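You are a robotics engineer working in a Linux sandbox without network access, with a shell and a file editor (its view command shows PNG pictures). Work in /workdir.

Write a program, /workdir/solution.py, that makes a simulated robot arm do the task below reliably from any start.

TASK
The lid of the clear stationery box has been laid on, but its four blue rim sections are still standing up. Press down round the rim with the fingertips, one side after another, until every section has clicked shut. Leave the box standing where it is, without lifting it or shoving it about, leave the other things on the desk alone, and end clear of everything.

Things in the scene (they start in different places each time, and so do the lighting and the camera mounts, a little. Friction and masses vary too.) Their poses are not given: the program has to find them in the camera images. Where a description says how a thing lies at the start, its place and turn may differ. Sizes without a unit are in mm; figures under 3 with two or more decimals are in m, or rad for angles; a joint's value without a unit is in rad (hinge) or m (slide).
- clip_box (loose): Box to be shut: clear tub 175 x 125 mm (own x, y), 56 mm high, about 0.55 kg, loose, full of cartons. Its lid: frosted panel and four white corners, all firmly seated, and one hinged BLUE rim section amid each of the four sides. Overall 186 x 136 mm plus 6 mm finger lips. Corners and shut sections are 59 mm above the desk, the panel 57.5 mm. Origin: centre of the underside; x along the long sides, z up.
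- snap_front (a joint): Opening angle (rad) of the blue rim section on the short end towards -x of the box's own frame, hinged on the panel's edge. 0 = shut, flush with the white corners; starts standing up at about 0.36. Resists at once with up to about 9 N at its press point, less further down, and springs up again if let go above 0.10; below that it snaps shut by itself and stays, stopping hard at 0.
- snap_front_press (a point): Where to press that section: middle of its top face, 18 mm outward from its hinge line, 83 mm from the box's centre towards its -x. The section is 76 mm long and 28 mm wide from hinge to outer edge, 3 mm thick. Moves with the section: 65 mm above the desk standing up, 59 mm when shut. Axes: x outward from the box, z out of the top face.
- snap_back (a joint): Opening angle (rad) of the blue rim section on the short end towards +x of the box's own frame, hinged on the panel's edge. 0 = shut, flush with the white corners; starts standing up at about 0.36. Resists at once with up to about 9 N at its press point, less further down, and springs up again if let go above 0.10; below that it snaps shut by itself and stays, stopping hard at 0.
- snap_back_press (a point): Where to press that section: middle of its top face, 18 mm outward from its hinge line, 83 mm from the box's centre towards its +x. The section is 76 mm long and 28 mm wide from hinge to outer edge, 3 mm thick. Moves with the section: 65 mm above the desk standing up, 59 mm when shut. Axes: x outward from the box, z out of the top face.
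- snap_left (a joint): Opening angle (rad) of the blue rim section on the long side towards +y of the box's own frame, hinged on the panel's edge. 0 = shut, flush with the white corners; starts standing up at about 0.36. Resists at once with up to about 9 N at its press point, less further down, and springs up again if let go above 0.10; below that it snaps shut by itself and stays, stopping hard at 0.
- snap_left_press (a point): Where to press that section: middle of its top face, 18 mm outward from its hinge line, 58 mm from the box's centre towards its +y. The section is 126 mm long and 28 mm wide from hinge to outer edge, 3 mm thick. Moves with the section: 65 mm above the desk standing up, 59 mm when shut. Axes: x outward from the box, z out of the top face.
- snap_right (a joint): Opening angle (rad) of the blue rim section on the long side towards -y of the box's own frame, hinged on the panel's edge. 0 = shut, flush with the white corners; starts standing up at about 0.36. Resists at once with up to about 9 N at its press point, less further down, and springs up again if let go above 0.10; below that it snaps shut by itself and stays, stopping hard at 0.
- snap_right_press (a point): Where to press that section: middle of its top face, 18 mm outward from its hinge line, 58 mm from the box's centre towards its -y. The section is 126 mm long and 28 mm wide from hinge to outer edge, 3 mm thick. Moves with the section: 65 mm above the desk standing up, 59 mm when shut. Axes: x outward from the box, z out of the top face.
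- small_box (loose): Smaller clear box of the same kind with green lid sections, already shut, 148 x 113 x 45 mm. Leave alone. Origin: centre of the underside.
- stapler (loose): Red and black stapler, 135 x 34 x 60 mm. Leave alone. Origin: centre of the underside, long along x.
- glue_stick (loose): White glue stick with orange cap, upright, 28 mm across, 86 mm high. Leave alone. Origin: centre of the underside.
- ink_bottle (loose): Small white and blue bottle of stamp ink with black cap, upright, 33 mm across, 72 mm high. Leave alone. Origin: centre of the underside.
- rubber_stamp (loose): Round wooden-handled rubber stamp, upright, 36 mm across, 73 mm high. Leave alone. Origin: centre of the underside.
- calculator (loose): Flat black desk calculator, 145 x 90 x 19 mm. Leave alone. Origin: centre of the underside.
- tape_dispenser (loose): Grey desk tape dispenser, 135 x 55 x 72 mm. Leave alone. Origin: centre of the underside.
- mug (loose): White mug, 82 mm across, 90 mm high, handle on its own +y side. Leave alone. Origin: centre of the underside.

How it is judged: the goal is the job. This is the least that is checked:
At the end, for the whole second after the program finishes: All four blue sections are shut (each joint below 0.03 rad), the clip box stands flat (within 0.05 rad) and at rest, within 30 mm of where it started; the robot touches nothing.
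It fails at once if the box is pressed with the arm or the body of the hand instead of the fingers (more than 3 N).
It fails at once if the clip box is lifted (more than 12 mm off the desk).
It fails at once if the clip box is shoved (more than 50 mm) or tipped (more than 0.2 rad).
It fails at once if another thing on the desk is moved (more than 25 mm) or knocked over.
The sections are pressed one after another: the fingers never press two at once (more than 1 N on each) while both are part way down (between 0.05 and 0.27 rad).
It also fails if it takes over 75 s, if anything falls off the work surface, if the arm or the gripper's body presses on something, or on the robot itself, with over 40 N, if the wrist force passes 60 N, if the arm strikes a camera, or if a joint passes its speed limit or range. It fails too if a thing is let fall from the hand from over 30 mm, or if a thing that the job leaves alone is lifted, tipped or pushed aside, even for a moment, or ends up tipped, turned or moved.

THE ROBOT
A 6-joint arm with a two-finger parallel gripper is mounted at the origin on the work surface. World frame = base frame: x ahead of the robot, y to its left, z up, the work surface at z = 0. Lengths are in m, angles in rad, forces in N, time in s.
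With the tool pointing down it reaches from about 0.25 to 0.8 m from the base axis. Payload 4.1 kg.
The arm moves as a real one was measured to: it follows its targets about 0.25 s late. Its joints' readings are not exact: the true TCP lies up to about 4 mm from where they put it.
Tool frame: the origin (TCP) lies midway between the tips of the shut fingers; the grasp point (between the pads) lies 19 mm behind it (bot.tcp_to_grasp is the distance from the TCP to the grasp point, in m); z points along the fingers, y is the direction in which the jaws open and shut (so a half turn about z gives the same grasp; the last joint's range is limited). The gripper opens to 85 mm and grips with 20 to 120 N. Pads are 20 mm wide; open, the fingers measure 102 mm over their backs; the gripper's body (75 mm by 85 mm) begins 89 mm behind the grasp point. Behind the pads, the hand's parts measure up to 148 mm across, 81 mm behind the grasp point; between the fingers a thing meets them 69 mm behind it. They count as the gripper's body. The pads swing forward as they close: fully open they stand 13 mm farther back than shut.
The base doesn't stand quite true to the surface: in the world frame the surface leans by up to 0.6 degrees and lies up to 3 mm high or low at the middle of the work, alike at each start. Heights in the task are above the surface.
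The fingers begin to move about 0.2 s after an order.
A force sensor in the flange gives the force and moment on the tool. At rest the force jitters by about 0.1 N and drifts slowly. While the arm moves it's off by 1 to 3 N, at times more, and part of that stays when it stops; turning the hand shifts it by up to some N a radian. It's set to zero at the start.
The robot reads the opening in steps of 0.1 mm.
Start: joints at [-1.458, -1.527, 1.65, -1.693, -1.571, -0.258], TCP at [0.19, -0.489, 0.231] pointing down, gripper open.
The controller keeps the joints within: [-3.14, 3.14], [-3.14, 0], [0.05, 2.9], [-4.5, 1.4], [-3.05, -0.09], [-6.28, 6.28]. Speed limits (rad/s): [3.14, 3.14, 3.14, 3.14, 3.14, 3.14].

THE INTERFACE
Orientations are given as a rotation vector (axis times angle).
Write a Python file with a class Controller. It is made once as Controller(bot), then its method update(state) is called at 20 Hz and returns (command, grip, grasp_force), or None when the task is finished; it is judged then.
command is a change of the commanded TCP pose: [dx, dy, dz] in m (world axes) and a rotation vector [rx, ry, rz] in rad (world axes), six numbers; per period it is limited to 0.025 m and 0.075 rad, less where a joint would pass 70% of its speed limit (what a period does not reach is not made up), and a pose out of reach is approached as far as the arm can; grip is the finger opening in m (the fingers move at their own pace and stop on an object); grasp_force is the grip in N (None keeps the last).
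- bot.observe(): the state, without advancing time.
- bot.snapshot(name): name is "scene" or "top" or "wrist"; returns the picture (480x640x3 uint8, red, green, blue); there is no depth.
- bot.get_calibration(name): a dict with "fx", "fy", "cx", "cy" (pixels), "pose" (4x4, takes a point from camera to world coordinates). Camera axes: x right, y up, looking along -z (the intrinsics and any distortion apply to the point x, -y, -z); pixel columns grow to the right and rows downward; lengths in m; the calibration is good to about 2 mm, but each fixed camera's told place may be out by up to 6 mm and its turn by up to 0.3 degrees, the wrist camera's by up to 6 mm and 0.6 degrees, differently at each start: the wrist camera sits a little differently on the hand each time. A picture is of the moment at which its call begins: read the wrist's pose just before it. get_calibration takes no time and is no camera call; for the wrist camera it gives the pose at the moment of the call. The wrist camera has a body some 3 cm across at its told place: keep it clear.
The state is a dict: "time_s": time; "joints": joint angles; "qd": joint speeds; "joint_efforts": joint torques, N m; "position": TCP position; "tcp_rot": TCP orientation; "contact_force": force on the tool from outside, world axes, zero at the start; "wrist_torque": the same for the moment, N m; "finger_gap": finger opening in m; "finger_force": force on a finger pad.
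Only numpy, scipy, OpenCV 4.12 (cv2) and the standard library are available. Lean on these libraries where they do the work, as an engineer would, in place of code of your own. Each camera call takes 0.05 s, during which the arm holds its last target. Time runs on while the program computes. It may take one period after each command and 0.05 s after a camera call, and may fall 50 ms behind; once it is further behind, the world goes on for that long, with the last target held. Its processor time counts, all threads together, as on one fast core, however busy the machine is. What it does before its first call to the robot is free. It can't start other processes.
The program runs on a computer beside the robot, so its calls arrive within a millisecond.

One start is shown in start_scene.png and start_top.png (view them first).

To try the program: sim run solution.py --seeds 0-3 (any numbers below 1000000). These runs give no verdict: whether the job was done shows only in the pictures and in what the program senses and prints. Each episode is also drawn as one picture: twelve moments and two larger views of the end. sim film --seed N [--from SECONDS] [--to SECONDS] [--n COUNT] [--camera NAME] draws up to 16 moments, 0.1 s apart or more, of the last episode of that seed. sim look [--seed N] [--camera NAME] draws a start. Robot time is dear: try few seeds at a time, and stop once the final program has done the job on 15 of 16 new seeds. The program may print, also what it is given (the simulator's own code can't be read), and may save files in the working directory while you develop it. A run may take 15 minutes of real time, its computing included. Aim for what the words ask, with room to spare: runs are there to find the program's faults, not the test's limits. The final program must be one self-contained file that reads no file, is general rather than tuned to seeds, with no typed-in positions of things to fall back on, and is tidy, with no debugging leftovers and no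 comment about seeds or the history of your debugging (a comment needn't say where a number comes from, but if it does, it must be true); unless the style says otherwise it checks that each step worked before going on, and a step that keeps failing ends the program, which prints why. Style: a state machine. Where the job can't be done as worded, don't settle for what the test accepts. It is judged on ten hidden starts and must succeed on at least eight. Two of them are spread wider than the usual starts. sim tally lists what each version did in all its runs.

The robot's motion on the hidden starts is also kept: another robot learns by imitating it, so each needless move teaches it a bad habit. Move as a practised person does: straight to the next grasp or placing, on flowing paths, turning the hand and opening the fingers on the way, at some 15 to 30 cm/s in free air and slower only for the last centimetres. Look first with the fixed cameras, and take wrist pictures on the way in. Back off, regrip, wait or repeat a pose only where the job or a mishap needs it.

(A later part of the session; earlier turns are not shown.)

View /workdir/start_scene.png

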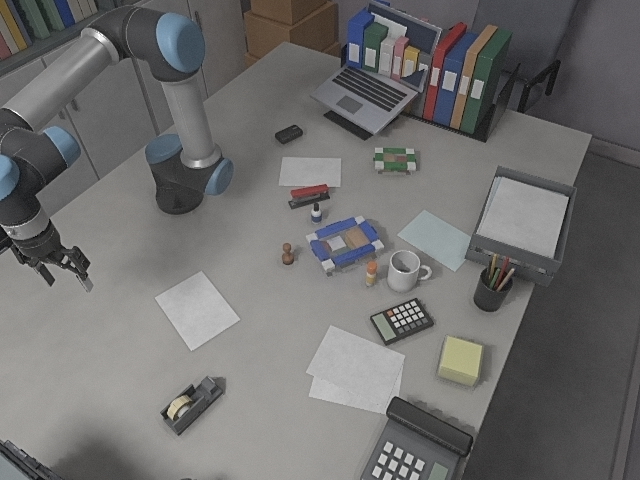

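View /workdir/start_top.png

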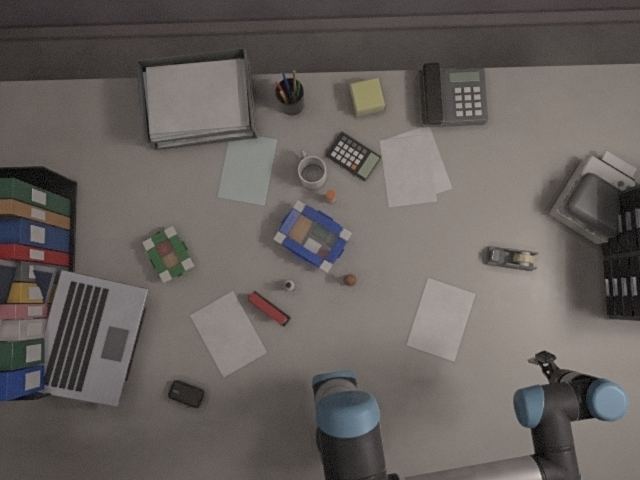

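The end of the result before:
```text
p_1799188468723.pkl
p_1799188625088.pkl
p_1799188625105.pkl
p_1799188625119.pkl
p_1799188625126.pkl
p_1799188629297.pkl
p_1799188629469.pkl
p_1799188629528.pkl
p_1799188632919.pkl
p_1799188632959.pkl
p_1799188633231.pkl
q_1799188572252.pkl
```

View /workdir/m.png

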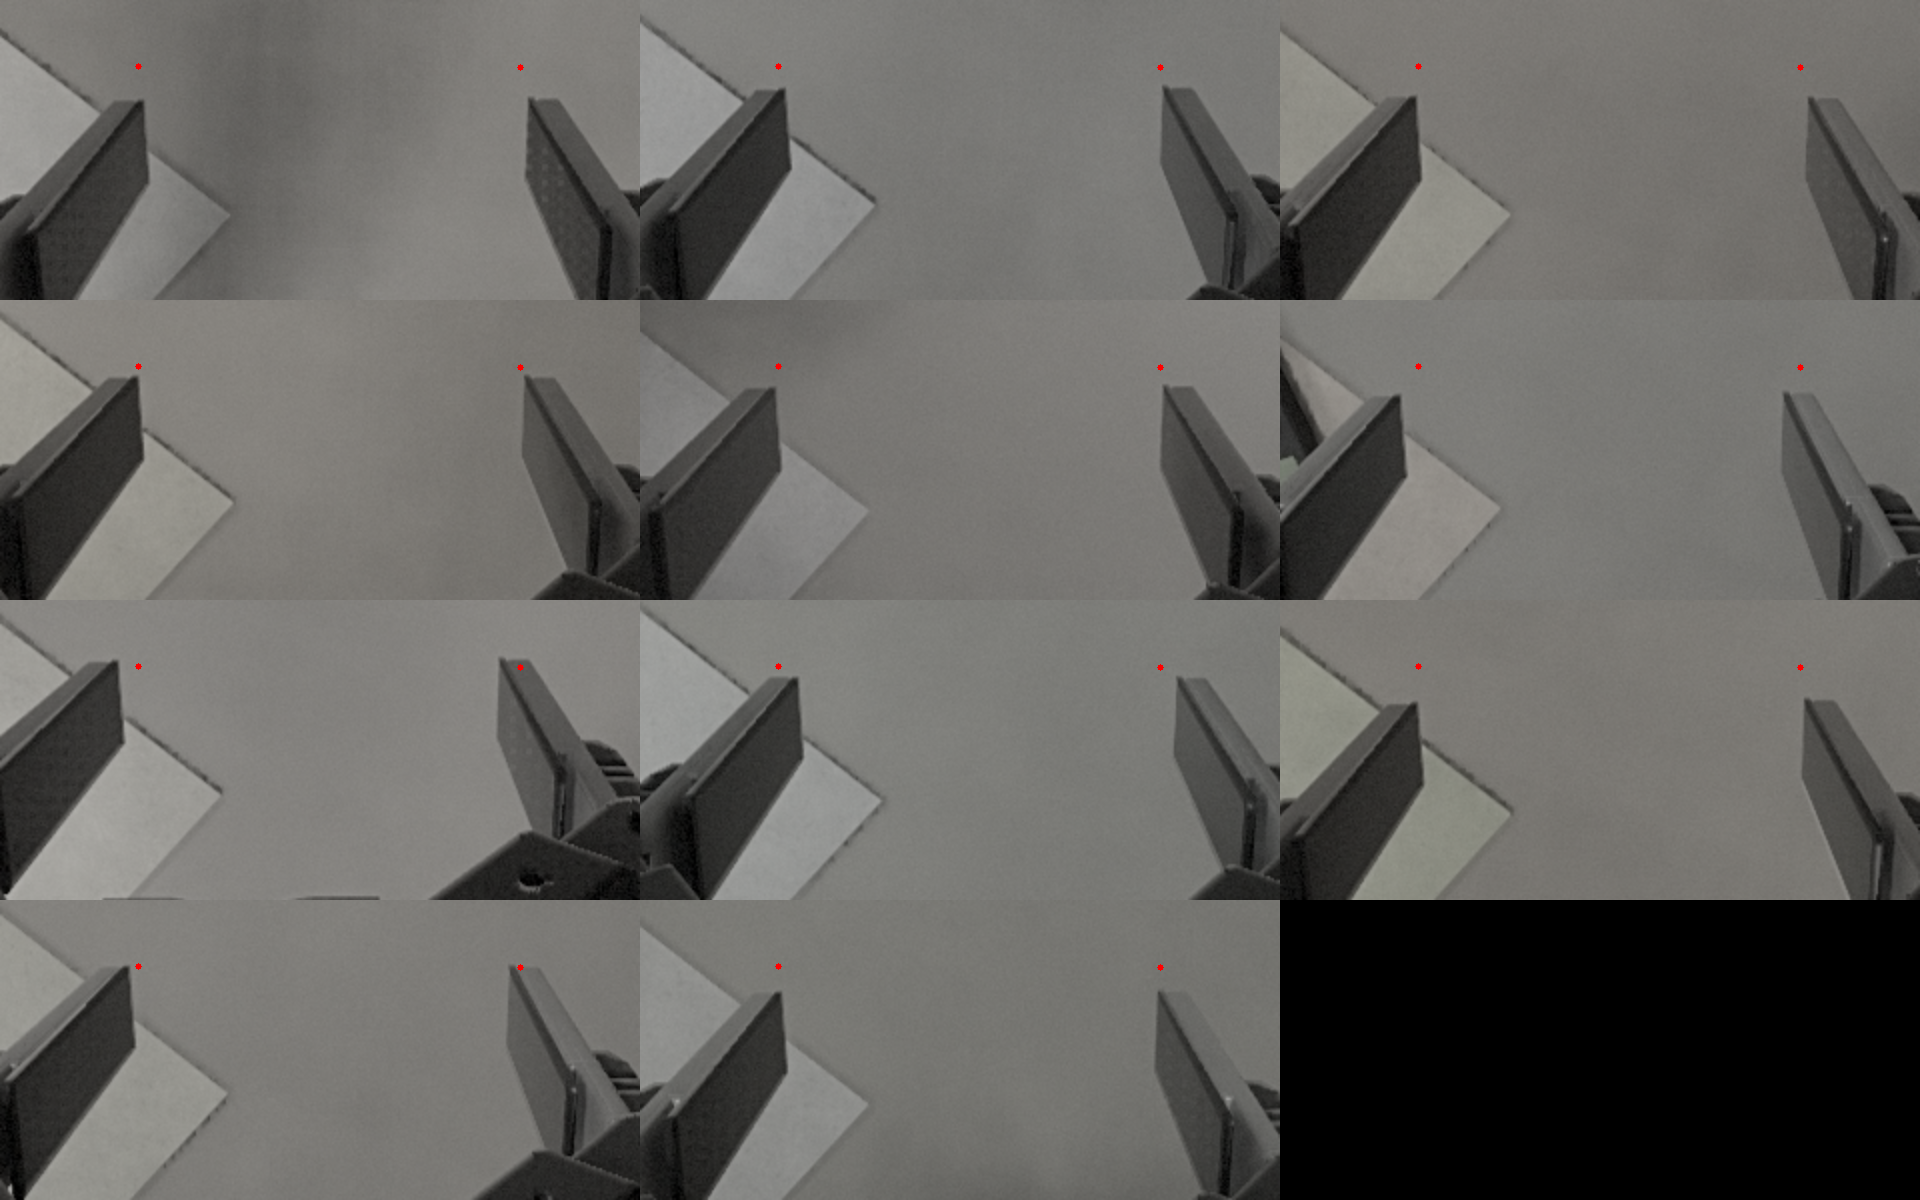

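```bash
cd /workdir; cat > solution.py <<'E'
"""Press the four blue rim sections of the clip box shut, one after another.

A fixed camera finds the box, and wrist pictures taken on the way in refine its
pose. The shut fingertips then go round the rim. Each press is checked by feel:
the section resists, gives way, and stops hard at the height of the shut lid.

A box pose is (x, y, height of the shut lid, yaw). Units: m, rad, N, s.
"""
from enum import Enum, auto

import cv2
import numpy as np
from scipy.interpolate import BPoly
from scipy.ndimage import gaussian_filter1d, map_coordinates
from scipy.optimize import least_squares
from scipy.spatial.transform import Rotation

UP = np.array([0.0, 0.0, 1.0])

# The lid. Sections are numbered anticlockwise from the box's +x end.
LID_HEIGHT = 0.059
HINGE_OFFSET = (0.065, 0.040, 0.065, 0.040)
SECTION_LENGTH = (0.076, 0.126, 0.076, 0.126)
SECTION_WIDTH = 0.028
PRESS_OFFSET = 0.018
OPEN_ANGLE = 0.36

# The hand, in the tool frame.
PAD_HALF_WIDTH = 0.010
PAD_THICKNESS = 0.006
OPEN_PAD_SETBACK = 0.013
HAND_PROFILE = ((0.014, 0.011, 0.0), (0.018, 0.016, -0.04),
                (0.020, 0.040, -0.06), (0.022, 0.080, -0.10))

# Motion.
PERIOD = 0.05
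MAX_STEP = 0.020
MAX_TURN = 0.070
CRUISE_SPEED = 0.28
HOP_SPEED = 0.20
ACCELERATION = 0.6
APPROACH_BRAKING = 0.25
MIN_SWING_RADIUS = 0.42
ENTRY_HEIGHT = 0.018            # this and the next heights are above the shut lid
HOP_HEIGHT = 0.045
CLEAR_HEIGHT = 0.10
PICTURE_HEIGHTS = (0.125, 0.085)
AIM_SPEED = 0.04                # rate at which a new sighting bends the path
GRIP_FORCE = 40.0

# Pressing.
PRESS_SPEED = 0.025
SEAT_SPEED = 0.008
SEAT_HEIGHT = 0.002
TOUCH_FORCE = 3.0
FIRM_FORCE = 20.0
LEVEL_TOLERANCE = 0.004
MAX_DEPTH = 0.007
MAX_TRIES = 3


# ---------------------------------------------------------------- vision

def yaw_matrix(yaw):
    return Rotation.from_rotvec(yaw * UP).as_matrix()


def to_world(box, points):
    return points @ yaw_matrix(box[3]).T + box[:3]


def project(camera, points):
    """Pixel (column, row) of world points."""
    local = (points - camera["pose"][:3, 3]) @ camera["pose"][:3, :3]
    depth = -local[..., 2]
    return np.stack([camera["cx"] + camera["fx"] * local[..., 0] / depth,
                     camera["cy"] - camera["fy"] * local[..., 1] / depth], axis=-1)


def blueness(image):
    red, green, blue = cv2.split(image)
    return cv2.subtract(blue, cv2.max(red, green)).astype(np.float32)


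def section_points(index, outward, along, angle):
    """Box-frame points on a section's top face, measured from the middle of its hinge."""
    local = np.stack([HINGE_OFFSET[index] + outward * np.cos(angle), along,
                      outward * np.sin(angle)], axis=-1)
    return local @ yaw_matrix(index * np.pi / 2).T


def section_corners(index, angle):
    """Corners of a section's top face, anticlockwise seen from above."""
    return section_points(index, SECTION_WIDTH * np.array([0, 1, 1, 0]),
                          SECTION_LENGTH[index] / 2 * np.array([-1, -1, 1, 1]), angle)


def sample_edges(chains, spacing):
    """Short segments (n, 2, 3) along polylines, keeping away from their corners."""
    segments = []
    for chain in chains:
        for start, end in zip(chain[:-1], chain[1:]):
            count = max(2, round(np.linalg.norm(end - start) / spacing))
            shares = np.linspace(0.15, 0.85, count)[:, None] + [-0.01, 0.01]
            segments.append(start + shares[..., None] * (end - start))
    return np.concatenate(segments)


def find_edges(channel, segments, reach):
    """Sharpest fall of the channel across each pixel segment: place, normal, strength."""
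    centres = segments.mean(axis=1)
    normals = (segments[:, 1] - segments[:, 0])[:, ::-1] * [-1, 1]
    normals /= np.linalg.norm(normals, axis=1, keepdims=True)
    steps = np.arange(-reach, reach + 0.25, 0.5)
    rays = centres[:, None] + steps[:, None] * normals[:, None]
    profiles = map_coordinates(channel, [rays[..., 1], rays[..., 0]], order=1, mode="nearest")
    fall = -2 * gaussian_filter1d(profiles, 2.0, axis=1, order=1, mode="nearest")
    return rays[np.arange(len(rays)), fall.argmax(axis=1)], normals, fall.max(axis=1)


def fit_outline(channel, outline, guess, spread, reaches, min_contrast):
    """Fit outline(parameters), pixel segments running anticlockwise round high values.

    Returns the parameters and which segments end up on an edge in the picture.
    """
    def misfit(values):
        return np.sum((outline(values).mean(axis=1) - edges) * normals, axis=1)

    def residuals(values):
        return np.r_[misfit(values)[strong], (values - guess) / spread]

    fitted = guess
    for reach in reaches:
        edges, normals, contrast = find_edges(channel, outline(fitted), reach)
        strong = contrast > min_contrast
        fitted = least_squares(residuals, fitted, x_scale=spread, loss="soft_l1",
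                               f_scale=reach / 8, ftol=1e-3, max_nfev=15).x
    return fitted, strong & (np.abs(misfit(fitted)) < 2.5)


def measure_wrist_offset(camera, image, state):
    """Tool-frame error of the wrist camera's told place, from the open pads; None if unseen."""
    rotation = Rotation.from_rotvec(state["tcp_rot"]).as_matrix()
    x, y, z = PAD_HALF_WIDTH, state["finger_gap"] / 2, -OPEN_PAD_SETBACK
    pad = np.array([[x, y + PAD_THICKNESS, z], [x, y, z], [-x, y, z], [-x, y, z - 0.02]])
    segments = sample_edges([pad, pad[::-1] * [1, -1, 1]], 0.001)
    darkness = -np.log(cv2.cvtColor(image, cv2.COLOR_RGB2GRAY).astype(np.float32) + 30)
    offset, found = fit_outline(
        darkness, lambda shift: project(camera, (segments - shift) @ rotation.T + state["position"]),
        np.zeros(3), np.full(3, 0.005), (26, 16, 8, 4), 0.03)
    return offset if found.mean() > 0.6 and np.linalg.norm(offset) < 0.014 else None


def search_box(camera, image):
    """Rough box pose: the best match of the blue rim in a plan view of the arm's reach."""
    cell, reach, half = 0.006, 0.95, 21
    xs, ys = np.arange(0, reach, cell), np.arange(-reach, reach, cell)
    grid = np.stack(np.broadcast_arrays(xs[None], ys[:, None], LID_HEIGHT), axis=-1)
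    plan = cv2.remap(np.clip((blueness(image) - 12) / 25, 0, 1),
                     project(camera, grid).astype(np.float32), None, cv2.INTER_LINEAR)
    rim = np.array([section_corners(index, OPEN_ANGLE) for index in range(4)])
    matches = []
    for yaw in np.linspace(0, np.pi, 18, endpoint=False):
        corners = (rim @ yaw_matrix(yaw).T)[..., :2] / cell + half
        template = np.zeros((2 * half + 1, 2 * half + 1), np.float32)
        cv2.fillPoly(template, list(np.round(corners * 16).astype(np.int32)), 1.0, shift=4)
        cost, _, (column, row), _ = cv2.minMaxLoc(cv2.matchTemplate(plan, template, cv2.TM_SQDIFF))
        matches.append((cost, *grid[row + half, column + half], yaw))
    return np.array(min(matches)[1:])


def fit_box(camera, image, guess, angles, height_spread, hidden=None):
    """Box pose fitted to the edges of the blue sections; None if they do not bear it out.

    hidden is a pixel polygon inside which the box cannot be seen.
    """
    # The outer edges are left out: skirts and finger lips show beyond them.
    segments = sample_edges([section_corners(index, angle)[[2, 3, 0, 1]]
                             for index, angle in enumerate(angles)], 0.004)
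    pixels = project(camera, to_world(guess, segments[:, 0]))
    visible = np.all((pixels > 8) & (pixels < np.array(image.shape[1::-1]) - 8), axis=1)
    if hidden is not None:
        visible &= [cv2.pointPolygonTest(hidden, tuple(pixel), False) < 0 for pixel in pixels]
    if visible.mean() < 0.3:
        return None
    segments = segments[visible]
    scale = camera["fx"] / np.linalg.norm(camera["pose"][:3, 3] - guess[:3])
    box, found = fit_outline(
        blueness(image), lambda pose: project(camera, to_world(pose, segments)), guess,
        np.array([0.02, 0.02, height_spread, 0.1]),
        np.maximum(scale * np.array([0.024, 0.010, 0.003]), 3), 4.0)
    return box if found.mean() > 0.55 else None


def hand_outline(camera, state):
    """Pixel polygon of the part of a wrist picture that the shut hand covers."""
    side = np.array(HAND_PROFILE)
    points = np.vstack([side[::-1] * [1, -1, 1], side])
    pixels = project(camera, Rotation.from_rotvec(state["tcp_rot"]).apply(points) + state["position"])
    below = pixels[[-1, 0]] + [0, 2 * camera["cy"]]
    return np.vstack([pixels, below]).astype(np.float32)


# ---------------------------------------------------------------- motion and touch

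def limited(vector, length):
    return vector * length / max(np.linalg.norm(vector), length)


class Move:
    """A timed Bezier path; the hand turns over the first part of it."""

    def __init__(self, points, yaws, speed, end_speed=0.0, braking=ACCELERATION):
        self.points = BPoly(np.array(points)[:, None], [0, 1])(np.linspace(0, 1, 400))
        self.yaws = yaws
        steps = np.linalg.norm(np.diff(self.points, axis=0), axis=1)
        travel = np.r_[0, np.cumsum(steps)]
        speeds = np.sqrt(np.minimum(2 * ACCELERATION * travel,
                                    end_speed ** 2 + 2 * braking * (travel[-1] - travel)))
        speeds = np.clip(speeds, 1e-4, speed)
        self.times = np.r_[0, np.cumsum(2 * steps / (speeds[:-1] + speeds[1:]))]
        self.elapsed = 0.0

    @property
    def finished(self):
        return self.elapsed >= self.times[-1]

    def advance(self, interval):
        """Position and yaw one interval further on."""
        self.elapsed += interval
        position = np.array([np.interp(self.elapsed, self.times, axis) for axis in self.points.T])
        share = min(self.elapsed / (0.8 * self.times[-1]), 1.0)
        return position, np.interp(share ** 2 * (3 - 2 * share), [0, 1], self.yaws)


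class Feel(Enum):
    GOING = "is not down yet"
    SHUT = "is shut"
    BLOCKED = "stopped the fingers above the shut height"
    MISSED = "was not under the fingers"


class PressMonitor:
    """Reads one press from the upward force and the fingertips' height above the shut lid."""

    def __init__(self):
        self.free_forces = []
        self.peak = 0.0
        self.trough = 0.0

    def judge(self, height, force):
        if height > ENTRY_HEIGHT - LEVEL_TOLERANCE or not self.free_forces:
            self.free_forces.append(force)
        load = force - np.median(self.free_forces[-7:])
        gave_way = self.peak - self.trough > TOUCH_FORCE and self.trough < self.peak / 2
        at_lid = height < LEVEL_TOLERANCE
        if at_lid and gave_way and load > max(self.trough, 0.0) + TOUCH_FORCE:
            return Feel.SHUT
        if force - self.free_forces[0] > FIRM_FORCE:
            return Feel.SHUT if at_lid else Feel.BLOCKED
        if height < -MAX_DEPTH:
            return Feel.MISSED
        self.trough = load if load > self.peak else min(self.trough, load)
        self.peak = max(self.peak, load)
        return Feel.GOING


# ---------------------------------------------------------------- state machine

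class Phase(Enum):
    LOCATE = auto()
    TRAVEL = auto()
    PRESS = auto()
    LOOK_AGAIN = auto()
    WITHDRAW = auto()
    DONE = auto()


class Controller:
    """Each phase's handler sets the target for this period or names the next phase."""

    def __init__(self, bot):
        self.bot = bot
        self.handlers = {Phase.LOCATE: self.locate, Phase.TRAVEL: self.travel,
                         Phase.PRESS: self.press, Phase.LOOK_AGAIN: self.look_again,
                         Phase.WITHDRAW: self.withdraw}
        self.phase = Phase.LOCATE
        state = bot.observe()
        tool_x = Rotation.from_rotvec(state["tcp_rot"]).apply([1, 0, 0])
        self.commanded = self.target = np.array(state["position"])
        self.commanded_yaw = self.target_yaw = np.arctan2(tool_x[1], tool_x[0])
        self.wrist_offset = None
        self.box = None
        self.seen_close = False
        self.pending = []               # sections still to shut, in order
        self.failures = 0               # of the current step
        self.move = None
        self.aim = np.zeros(3)          # correction of the move since it was planned
        self.picture_heights = []
        self.monitor = None

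    def update(self, state):
        previous = None
        while self.phase is not previous:
            if self.phase is Phase.DONE:
                return None
            previous, self.phase = self.phase, self.handlers[self.phase](state)
        step = limited(self.target - self.commanded, MAX_STEP)
        turn = np.clip(self.target_yaw - self.commanded_yaw, -MAX_TURN, MAX_TURN)
        self.commanded = self.commanded + step
        self.commanded_yaw += turn
        grip = state["finger_gap"] if self.phase is Phase.LOCATE else 0.0
        return np.r_[step, turn * UP], grip, GRIP_FORCE

    # Phases

    def locate(self, state):
        """Find the box with a fixed camera and set off for its nearest section."""
        for name in ("top", "scene"):
            camera, image = self.bot.get_calibration(name), self.bot.snapshot(name)
            self.box = fit_box(camera, image, search_box(camera, image), [OPEN_ANGLE] * 4, 1e-4)
            if self.box is not None:
                break
        else:
            self.failures += 1
            if self.failures < MAX_TRIES:
                return Phase.LOCATE
            print("Giving up: neither fixed camera shows the box's blue rim.")
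            return Phase.DONE
        self.failures = 0
        self.wrist_offset = measure_wrist_offset(
            self.bot.get_calibration("wrist"), self.bot.snapshot("wrist"), state)
        if self.wrist_offset is None:
            print("The pads are unclear in the wrist picture: using the told calibration.")
            self.wrist_offset = np.zeros(3)
        first = min(range(4), key=lambda index: np.linalg.norm(self.above(index, 0) - self.commanded))
        self.pending = [(first + count) % 4 for count in range(4)]
        self.plan_approach()
        return Phase.TRAVEL

    def travel(self, state):
        """Fly to just above the next section, bending the path to each new sighting."""
        interval = PERIOD
        if self.picture_heights and state["position"][2] - self.box[2] < self.picture_heights[0]:
            self.picture_heights.pop(0)
            self.sight_box()
            interval += PERIOD
        error = self.above(self.pending[0], ENTRY_HEIGHT) - self.move.points[-1] - self.aim
        if self.move.finished and np.linalg.norm(error) < 1e-4:
            if not self.seen_close:
                return self.recover("the wrist camera does not show the rim")
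            self.monitor = PressMonitor()
            return Phase.PRESS
        self.aim = self.aim + limited(error, AIM_SPEED * PERIOD)
        self.follow_move(interval)
        return Phase.TRAVEL

    def press(self, state):
        """Push straight down until the section is felt to be shut."""
        feel = self.monitor.judge(state["position"][2] - self.box[2], state["contact_force"][2])
        if feel is Feel.GOING:
            speed = PRESS_SPEED if self.commanded[2] - self.box[2] > SEAT_HEIGHT else SEAT_SPEED
            self.target = self.commanded - speed * PERIOD * UP
            return Phase.PRESS
        # The target runs ahead of the fingers; taking that lead back eases the push at once.
        self.target = np.r_[self.commanded[:2], state["position"][2]]
        report = f"section {5 - len(self.pending)} of 4 {feel.value}"
        if feel is not Feel.SHUT:
            return self.recover(report)
        print(f"{report.capitalize()}.")
        self.box[2] = state["position"][2]
        self.failures = 0
        self.pending.pop(0)
        if not self.pending:
            self.plan_rise()
            return Phase.WITHDRAW
        self.plan_entry(self.target + HOP_HEIGHT * UP)
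        return Phase.TRAVEL

    def look_again(self, state):
        """After a mishap: rise, find the box afresh and come back down."""
        if not self.risen(state):
            self.follow_move(PERIOD)
            return Phase.LOOK_AGAIN
        self.seen_close = False
        self.sight_box()
        if not self.seen_close:
            return self.recover("the wrist camera does not show the rim")
        self.plan_entry()
        return Phase.TRAVEL

    def withdraw(self, state):
        """Rise clear of the box and of everything round it."""
        if self.risen(state):
            return Phase.DONE
        self.follow_move(PERIOD)
        return Phase.WITHDRAW

    # Helpers

    def recover(self, reason):
        self.failures += 1
        self.plan_rise()
        if self.failures < MAX_TRIES:
            print(f"Trying again: {reason}.")
            return Phase.LOOK_AGAIN
        print(f"Giving up: {reason}.")
        return Phase.WITHDRAW

    def sight_box(self):
        """Refine the box's pose with a wrist picture."""
        state, camera = self.bot.observe(), dict(self.bot.get_calibration("wrist"))
        image = self.bot.snapshot("wrist")
        camera["pose"] = np.array(camera["pose"])
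        camera["pose"][:3, 3] += Rotation.from_rotvec(state["tcp_rot"]).apply(self.wrist_offset)
        angles = [OPEN_ANGLE if index in self.pending else 0.0 for index in range(4)]
        box = fit_box(camera, image, self.box, angles, 0.003, hand_outline(camera, state))
        if box is not None:
            self.box, self.seen_close = box, True

    def above(self, index, height):
        """The point at a height above a section's press point when shut."""
        return to_world(self.box, section_points(index, PRESS_OFFSET, 0.0, 0.0)) + height * UP

    def plan_approach(self):
        """Cross the desk at the starting height and curve down, the hand square to the box."""
        entry = self.above(self.pending[0], ENTRY_HEIGHT)
        over = np.r_[entry[:2], self.target[2]]
        middle = (self.target + over) / 2
        middle[:2] *= max(1.0, MIN_SWING_RADIUS / np.linalg.norm(middle[:2]))
        bearing = np.arctan2(self.box[1], self.box[0])
        yaw = bearing + (self.box[3] - bearing + np.pi / 4) % (np.pi / 2) - np.pi / 4
        self.start_move([middle, over, entry], yaw, CRUISE_SPEED, PRESS_SPEED, APPROACH_BRAKING)
        self.picture_heights = list(PICTURE_HEIGHTS)

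    def plan_entry(self, *via):
        points = [self.above(self.pending[0], height) for height in (HOP_HEIGHT, ENTRY_HEIGHT)]
        self.start_move([*via, *points], self.target_yaw, HOP_SPEED, PRESS_SPEED)

    def plan_rise(self):
        self.start_move([np.r_[self.target[:2], self.box[2] + CLEAR_HEIGHT]], self.target_yaw, HOP_SPEED)

    def start_move(self, points, yaw, *timing):
        self.move = Move([self.target, *points], (self.target_yaw, yaw), *timing)
        self.aim = np.zeros(3)

    def follow_move(self, interval):
        position, self.target_yaw = self.move.advance(interval)
        self.target = position + self.aim

    def risen(self, state):
        return self.move.finished and np.max(np.abs(state["qd"])) < 0.03
E
cat > t2.py <<'E'
import cv2,numpy as np,pickle,glob,time
import solution as S
from scipy.spatial.transform import Rotation as R
np.set_printoptions(suppress=True,precision=1,linewidth=200)
fo=S.fit_outline; last={}
def f(ch,ol,*a):
    r=fo(ch,ol,*a); last.update(fr=r[1].mean(),px=ol(r[0]).mean(1),ok=r[1]); return r
S.fit_outline=f
def draw(im,k=2):
    a=cv2.resize(im[:,:,::-1],None,fx=k,fy=k)
    for (u,v),o in zip(last['px'],last['ok']): cv2.circle(a,(int((u+.5)*k),int((v+.5)*k)),1,(0,255,0) if o else (0,0,255),-1)
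    return a
out=[]
for fn in sorted(glob.glob('data/p_*')):
    d=pickle.load(open(fn,'rb'));c,im=d['wrist']
    t=time.process_time();o=S.measure_wrist_offset(c,im,d['st']);print(None if o is None else o*1e3,'%.2f %.3f'%(last['fr'],time.process_time()-t),end=' | ')
    out.append(draw(im)[460:760,260:900])
    for n in('top','scene'):
        c,im=d[n];t=time.process_time();g=S.search_box(c,im);b=S.fit_box(c,im,g,[.36]*4,1e-4);print(None if b is None else b*1e3,'%.2f %.3f'%(last['fr'],time.process_time()-t),end=' | ')
    print()
out+=[out[0]*0]
cv2.imwrite('m.png',np.vstack([np.hstack(out[i:i+3]) for i in (0,3,6,9)]))
st0=d['st'];c0=d['wrist'][0]
off=S.measure_wrist_offset(c0,cv2.imread('pics/look_4.png')[:,:,::-1].copy(),st0);print(off*1e3)
d=pickle.load(open(glob.glob('data/q_*')[0],'rb'));out=[]
for n,tag,c,im,st in d['pics'][:11]:
    if n!='wrist':
        b=S.fit_box(c,im,S.search_box(c,im),[.36]*4,1e-4);print(n,b*1e3)
        if n=='top':g=b
        continue
    c['pose'][:3,3]+=R.from_rotvec(st['tcp_rot']).apply(off);h=S.hand_outline(c,st)
    t=time.process_time();b=S.fit_box(c,im,g,[.36]*4,.003,h);print(st['position']*1e3,None if b is None else b*1e3,last['fr'],time.process_time()-t)
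    a=draw(im,1.5);cv2.polylines(a,[(h*1.5).astype(np.int32)],True,(0,255,255));out.append(a)
cv2.imwrite('m2.png',np.vstack([np.hstack(out[i:i+2]) for i in (3,5)]))
E
python3 t2.py
```

View /workdir/m.png

View /workdir/m2.png

```text
[ 4.8 -1.6  3.7] 0.99 0.014 | [ 628.1  -62.5   59.  2886.5] 1.00 0.025 | [ 617.   -57.8   59.  2883.4] 0.97 0.026 | 
[ 3.5 -1.   0. ] 1.00 0.010 | [556.9 -56.2  59.   69.3] 1.00 0.028 | [553.1 -50.9  59.   69.4] 1.00 0.024 | 
[ 3.2 -0.8  7. ] 0.95 0.011 | [ 507.   -18.    59.  1964.5] 1.00 0.024 | [ 506.   -10.9   59.  1971.3] 1.00 0.027 | 
[-0.3 -0.5  3.3] 1.00 0.014 | [625.4 101.2  59.  149. ] 0.98 0.024 | [617.3 100.   59.  155.5] 0.99 0.025 | 
[ 1.8 -0.1  4.4] 1.00 0.009 | [ 578.7  127.2   59.  2653.9] 1.00 0.023 | [ 585.   129.    59.  2649.1] 0.99 0.023 | 
None 0.65 0.012 | [ 553.2 -132.    59.  2289.6] 0.99 0.026 | [ 559.4 -136.5   59.  2277.4] 1.00 0.025 | 
None 0.65 0.012 | [ 554.8   13.7   59.  1717.9] 0.99 0.027 | [ 559.8    1.2   59.  1720.6] 0.98 0.025 | 
[ 1.  -3.9 -0.1] 1.00 0.014 | [550.5   0.   59.  134.3] 0.99 0.028 | [550.7   6.7  59.  136. ] 1.00 0.026 | 
[ 5.  -0.6  4.7] 0.99 0.013 | [550.4  14.7  59.  811.9] 0.99 0.026 | [559.8  10.6  59.  804.9] 1.00 0.024 | 
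None 0.65 0.013 | [ 521.5   33.    59.  2731.3] 0.99 0.027 | [ 524.    32.8   59.  2726.6] 0.99 0.026 | 
[ 4.7  0.2 -0.8] 0.96 0.009 | [ 548.7  -67.6   59.  2852.6] 1.00 0.024 | [ 556.5  -67.5   59.  2847.1] 1.00 0.023 | 
[4.2 4.1 2.6]
top [ 545.7  204.6   59.  2324.7]
scene [ 552.5  194.3   59.  2319.9]
[ 364.5 -138.8  222.3] None 0.9936708860759493 0.0006556890000000148
[406.2 -50.2 213. ] None 0.9936708860759493 0.0005745399999999012
[441.   23.4 199.2] [ 550.4  192.3   58.7 2321.9] 1.0 0.009525766999999963
[468.6  81.8 180.3] [ 550.8  192.    59.6 2320.4] 1.0 0.009225285999999944
[487.9 123.1 157.4] [ 551.2  192.2   60.3 2321.5] 1.0 0.010993996000000061
[499.6 147.9 132.9] [ 551.4  192.4   60.1 2321.6] 1.0 0.01191683599999993
[505.  159.6 110.1] [ 551.5  192.5   60.1 2321.9] 1.0 0.012372535000000129
[506.7 163.4  93.3] [ 551.7  192.6   60.2 2321.4] 1.0 0.011705266000000325
[507.  164.1  85.2] [ 551.8  192.5   60.1 2321.5] 1.0 0.011827234999999714
```

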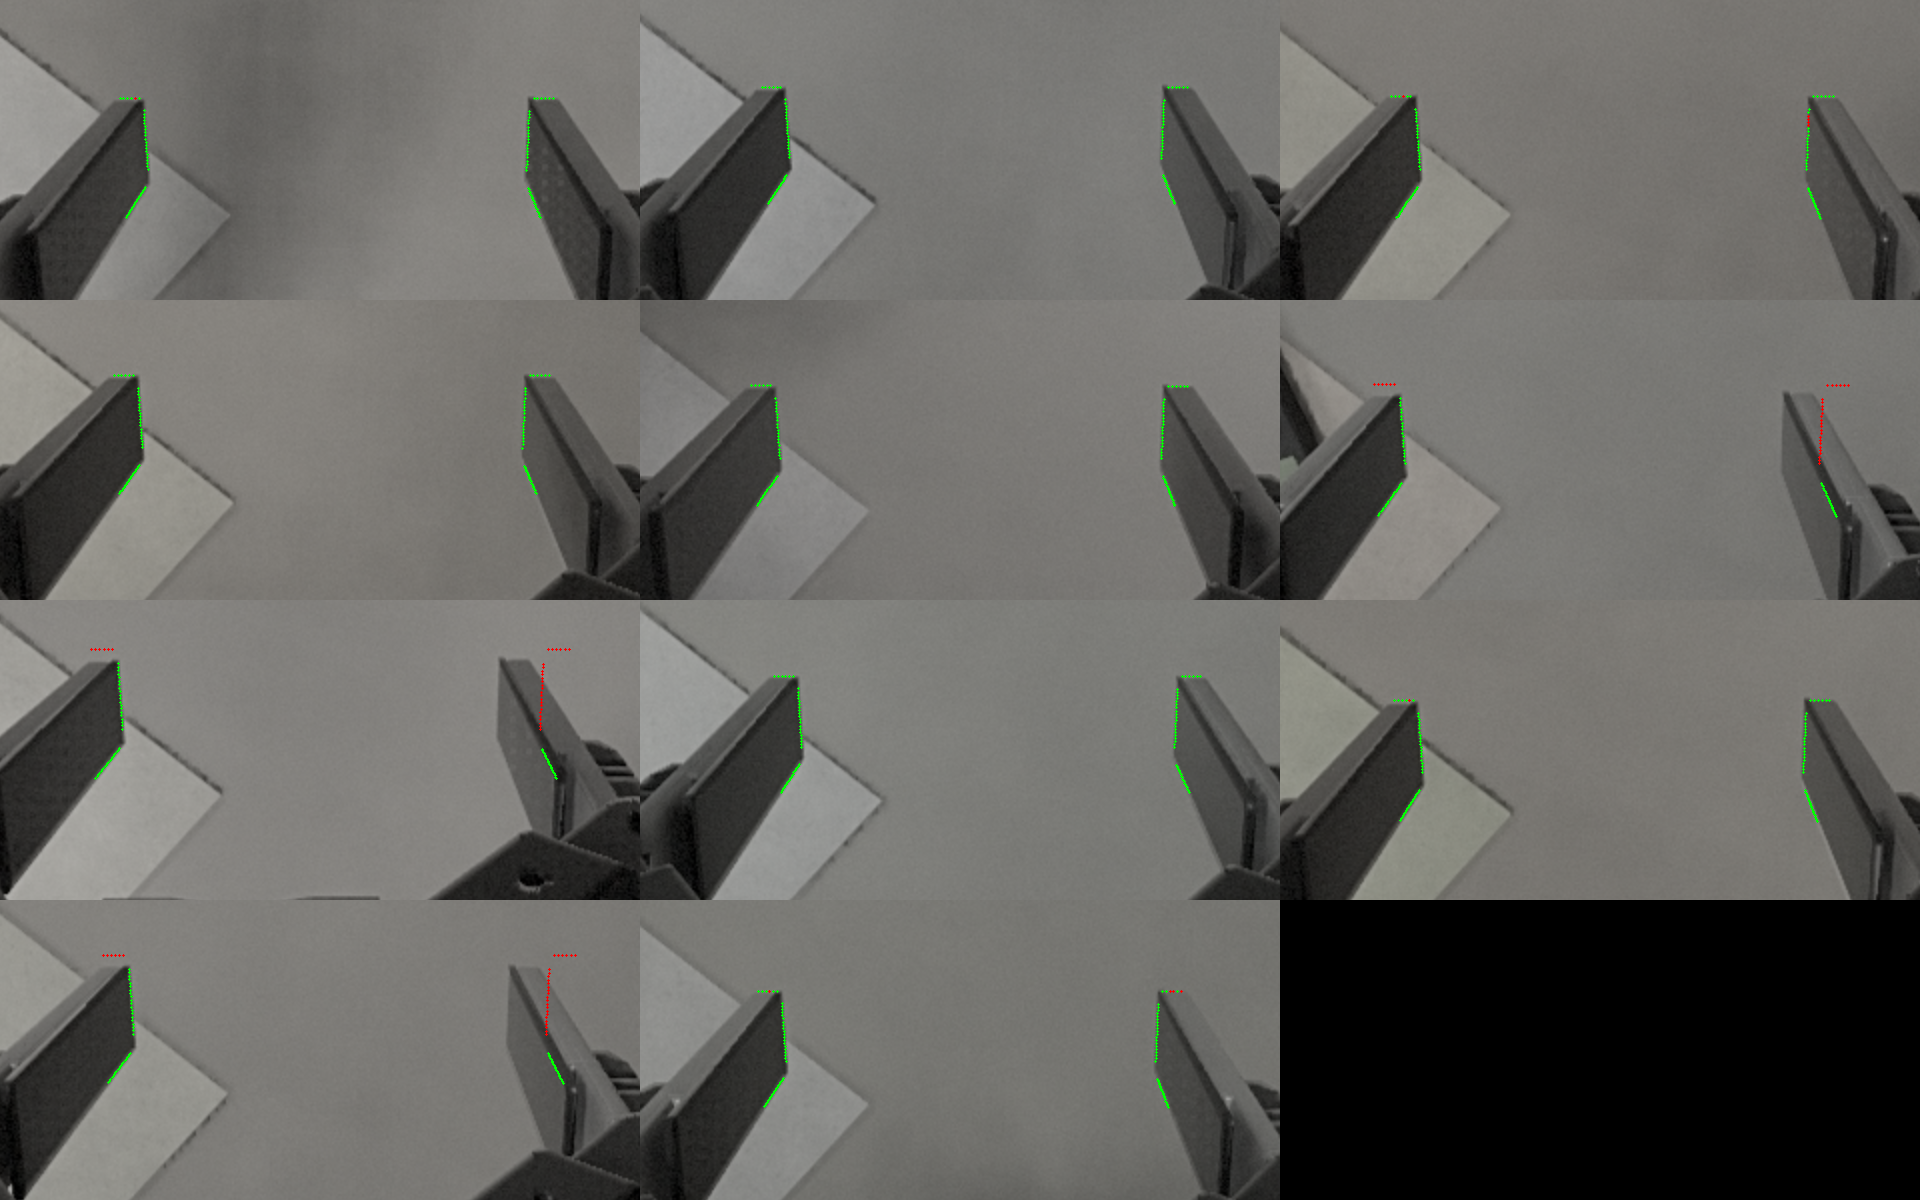

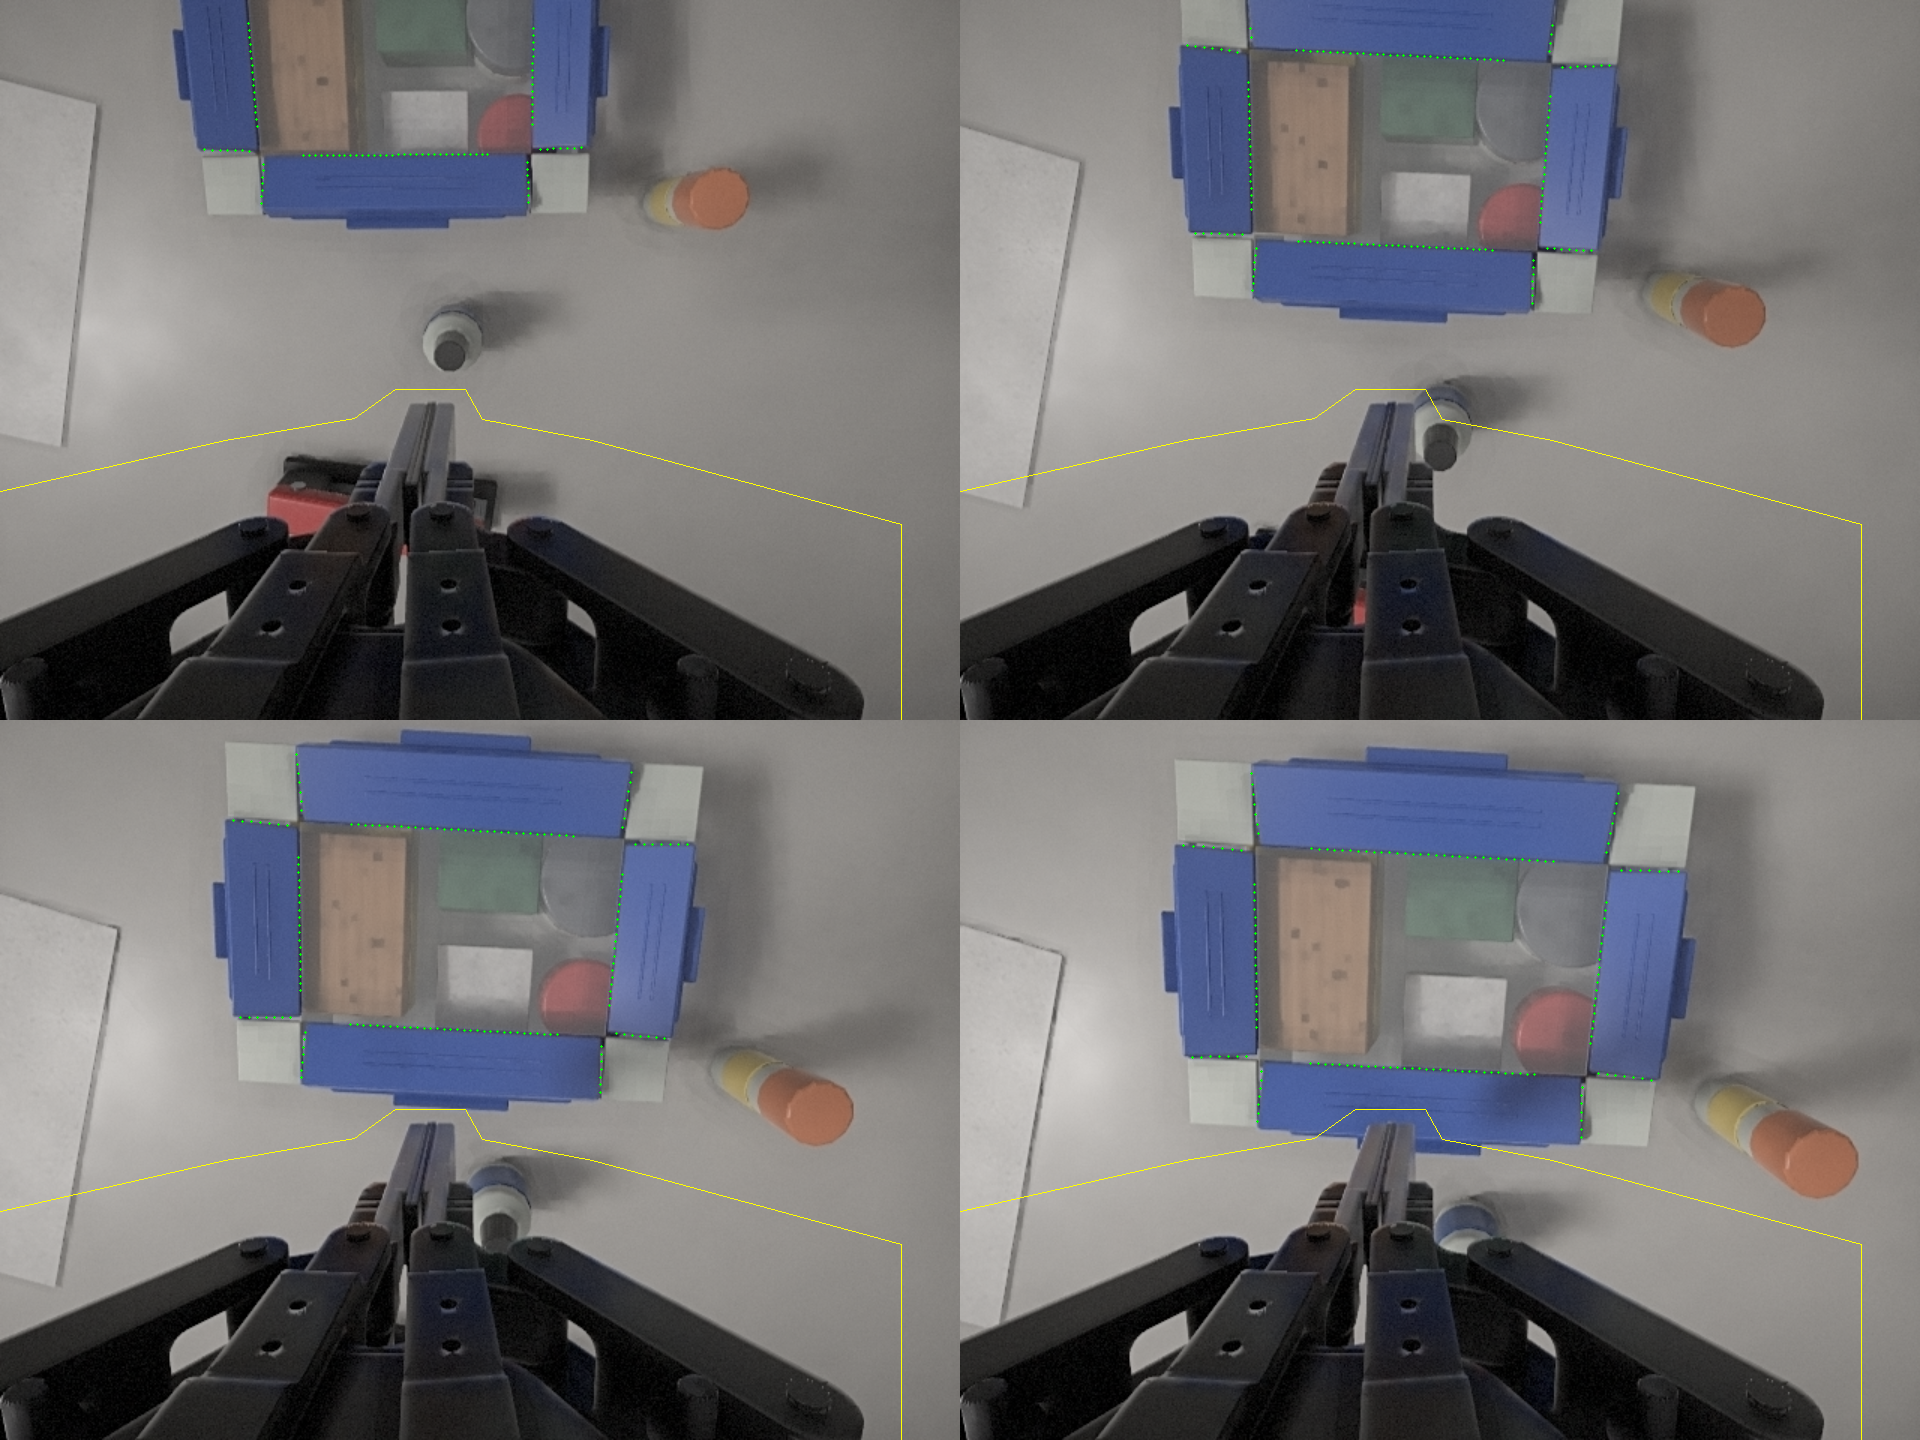

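```bash
cd /workdir; python3 - <<'E'
s=open('solution.py').read()
a=s.index('    offset, found = fit_outline(\n        darkness'); b=s.index('def search_box')
s=s[:a]+'''
    def outline(shift):
        return project(camera, (segments - shift) @ rotation.T + state["position"])

    # The pads have inner edges too, so start from the shift that suits the whole outline.
    shifts = np.mgrid[-10:10:17j, -10:10:17j, -7:7:5j].reshape(3, -1).T / 1000
    centres, normals = edge_normals(outline(shifts[:, None, None]))
    inside, outside = (sample(darkness, centres + side * normals) for side in (-2.5, 2.5))
    start = shifts[np.clip(inside - outside, -0.2, 0.2).sum(axis=1).argmax()]
    offset, found = fit_outline(darkness, outline, start, np.full(3, 0.005), (5, 3), 0.03)
    return offset if found.mean() > 0.7 else None


'''+s[b:]
a=s.index('def find_edges'); b=s.index('    fall = -2')
s=s[:a]+'''def edge_normals(segments):
    """Middles of pixel segments, and unit normals pointing to their right."""
    normals = (segments[..., 1, :] - segments[..., 0, :])[..., ::-1] * [-1, 1]
    return segments.mean(axis=-2), normals / np.linalg.norm(normals, axis=-1, keepdims=True)


def find_edges(channel, segments, reach):
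    """Sharpest fall of the channel across each pixel segment: place, normal, strength."""
    centres, normals = edge_normals(segments)
    steps = np.arange(-reach, reach + 0.25, 0.5)
    rays = centres[:, None] + steps[:, None] * normals[:, None]
    profiles = sample(channel, rays)
'''+s[b:]
s=s.replace('''def blueness(''','''def sample(channel, pixels):
    return cv2.remap(channel, pixels.astype(np.float32), None, cv2.INTER_LINEAR,
                     borderMode=cv2.BORDER_REPLICATE)


def blueness(''').replace(', map_coordinates','')
s=s.replace('''cv2.remap(np.clip((blueness(image) - 12) / 25, 0, 1),
                     project(camera, grid).astype(np.float32), None, cv2.INTER_LINEAR)''','sample(np.clip((blueness(image) - 12) / 25, 0, 1), project(camera, grid))')
s=s.replace("[1, -1, 1]], 0.001)","[1, -1, 1]], 0.0015)")
s=s.replace('''((0.014, 0.011, 0.0), (0.018, 0.016, -0.04),
                (0.020, 0.040, -0.06), (0.022, 0.080, -0.10))''','''((0.013, 0.011, 0.0), (0.012, 0.016, -0.04),
                (0.011, 0.035, -0.06), (0.011, 0.080, -0.10))''')
open('solution.py','w').write(s)
E
python3 t2.py | cut -c1-130
cat > devtail.py <<'E'

import pickle, time, os
_C=Controller
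class _Bot:
    def __init__(s,b,d): s.b=b; s.d=d
    def observe(s): return s.b.observe()
    def get_calibration(s,n): return s.b.get_calibration(n)
    def snapshot(s,n,tag='run'):
        st=s.b.observe(); c=s.b.get_calibration(n); im=s.b.snapshot(n); s.d['pics'].append((n,tag,c,im,st)); return im
class Controller(_C):
    def __init__(s,bot):
        s.d={'log':[],'pics':[],'boxes':[]}; super().__init__(_Bot(bot,s.d))
    def sight_box(s):
        b=s.box.copy(); super().sight_box(); s.d['boxes'].append(s.box.copy()); print('sight',(b*1e3).round(1),'->',(s.box*1e3).round(1))
    def update(s,st):
        r=super().update(st)
        s.d['log'].append((st,s.commanded.copy(),s.phase.name,s.box[2]))
        if r is None:
            for n in('wrist','scene'): s.bot.snapshot(n,'end')
            s.d['off']=s.wrist_offset; fn='data/r_%d_%d.pkl'%(time.time(),abs(s.box[0])*1e6); print(fn,(s.wrist_offset*1e3).round(1))
            pickle.dump(s.d,open(fn,'wb'))
        return r
E
cat solution.py devtail.py > dev.py; sim run dev.py --seeds 1,10,14 || sim run dev.py --seeds 9-11
```

```text
[ 4.9 -1.5  3.7] 1.00 0.042 | [ 628.   -62.5   59.  2886.4] 1.00 0.024 | [ 617.   -57.8   59.  2883.5] 0.97 0.022 | 
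[ 3.6 -1.  -0. ] 1.00 0.033 | [557.  -56.2  59.   69.4] 1.00 0.023 | [553.1 -50.9  59.   68.9] 1.00 0.020 | 
[ 3.2 -0.8  6.7] 1.00 0.037 | [ 507.   -18.    59.  1964.6] 1.00 0.023 | [ 506.   -10.9   59.  1971.6] 1.00 0.022 | 
[-0.4 -0.5  3.3] 1.00 0.034 | [625.4 101.1  59.  148.6] 0.97 0.023 | [617.3 100.   59.  154.7] 0.99 0.022 | 
[ 1.8 -0.1  4.3] 1.00 0.032 | [ 578.7  127.2   59.  2653.8] 1.00 0.024 | [ 585.   129.    59.  2649.2] 0.99 0.023 | 
[3.9 3.7 3. ] 1.00 0.033 | [ 553.2 -132.    59.  2290.8] 0.99 0.023 | [ 559.4 -136.4   59.  2276.9] 1.00 0.022 | 
[-3.1  4.6  0.2] 1.00 0.035 | [ 554.8   13.7   59.  1718.2] 0.99 0.022 | [ 559.8    1.3   59.  1719.9] 0.98 0.022 | 
[ 1.  -3.9 -0.2] 1.00 0.031 | [550.6   0.   59.  133.4] 0.99 0.022 | [550.7   6.8  59.  135.9] 1.00 0.022 | 
[ 5.1 -0.6  4.6] 1.00 0.034 | [550.4  14.7  59.  812. ] 0.99 0.022 | [559.9  10.6  59.  804.5] 1.00 0.021 | 
[-1.6  2.4 -0.3] 1.00 0.034 | [ 521.5   33.    59.  2731. ] 0.99 0.022 | [ 523.9   32.8   59.  2726.1] 0.99 0.022 | 
[ 4.8  0.2 -0.9] 0.97 0.033 | [ 548.7  -67.6   59.  2852.7] 1.00 0.022 | [ 556.5  -67.5   59.  2846.8] 1.00 0.021 | 
[4.2 4.1 2.6]
top [ 545.7  204.5   59.  2324.6]
scene [ 552.5  194.3   59.  2320. ]
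[ 364.5 -138.8  222.3] None 0.9936708860759493 0.0005780900000000866
[406.2 -50.2 213. ] None 0.9936708860759493 0.0005585200000000068
[441.   23.4 199.2] [ 550.4  192.3   58.6 2322.1] 1.0 0.008303135999999878
[468.6  81.8 180.3] [ 550.8  192.    59.6 2320.5] 1.0 0.007434916999999874
[487.9 123.1 157.4] [ 551.2  192.2   60.2 2321.4] 1.0 0.008567917000000147
[499.6 147.9 132.9] [ 551.4  192.4   60.  2321.5] 1.0 0.009974146000000239
[505.  159.6 110.1] [ 551.5  192.5   60.1 2322. ] 1.0 0.01033885599999973
[506.7 163.4  93.3] [ 551.7  192.5   60.1 2321.3] 1.0 0.010467916000000077
[507.  164.1  85.2] [ 551.7  192.5   60.1 2321.5] 1.0 0.009753716999999718
seed 1: ran (13.6 s)
  peaks (forces smoothed over 0.04 s; joint_speed as a share of its limit): {'wrist_N': 15.23, 'joint_speed': 0.23}
  printed:
    sight [ 545.7  204.5   59.  2324.6] -> [ 550.8  192.1   59.8 2320.6]
    sight [ 550.8  192.1   59.8 2320.6] -> [ 551.3  192.3   60.3 2321.8]
    Section 1 of 4 is shut.
    Section 2 of 4 is shut.
    Section 3 of 4 is shut.
    Section 4 of 4 is shut.
    data/r_1799188749_551278.pkl [4.2 4.1 2.5]
seed 10: ran (12.85 s)
  peaks (forces smoothed over 0.04 s; joint_speed as a share of its limit): {'wrist_N': 12.91, 'joint_speed': 0.19}
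  printed:
    sight [ 532.6  -37.1   59.  1330. ] -> [ 533.   -39.6   62.  1331.8]
    sight [ 533.   -39.6   62.  1331.8] -> [ 533.1  -39.7   61.6 1332.2]
    Section 1 of 4 is shut.
    Section 2 of 4 is shut.
    Section 3 of 4 is shut.
    Section 4 of 4 is shut.
    data/r_1799188748_533138.pkl [ 4.9  4.  -1.1]
seed 14: ran (12.8 s)
  peaks (forces smoothed over 0.04 s; joint_speed as a share of its limit): {'wrist_N': 14.97, 'joint_speed': 0.2}
  printed:
    sight [528.5 -38.8  59.  852.6] -> [531.8 -44.5  61.4 847.2]
    sight [531.8 -44.5  61.4 847.2] -> [531.8 -44.5  61.3 847.1]
    Section 1 of 4 is shut.
    Section 2 of 4 is shut.
    Section 3 of 4 is shut.
    Section 4 of 4 is shut.
    data/r_1799188749_531754.pkl [ 4.1 -1.3  2.9]
seed 1 drawn, picture: /workdir/pics/film_16_1.png
seed 10 drawn, picture: /workdir/pics/film_16_10.png
seed 14 drawn, picture: /workdir/pics/film_16_14.png
3 run
```

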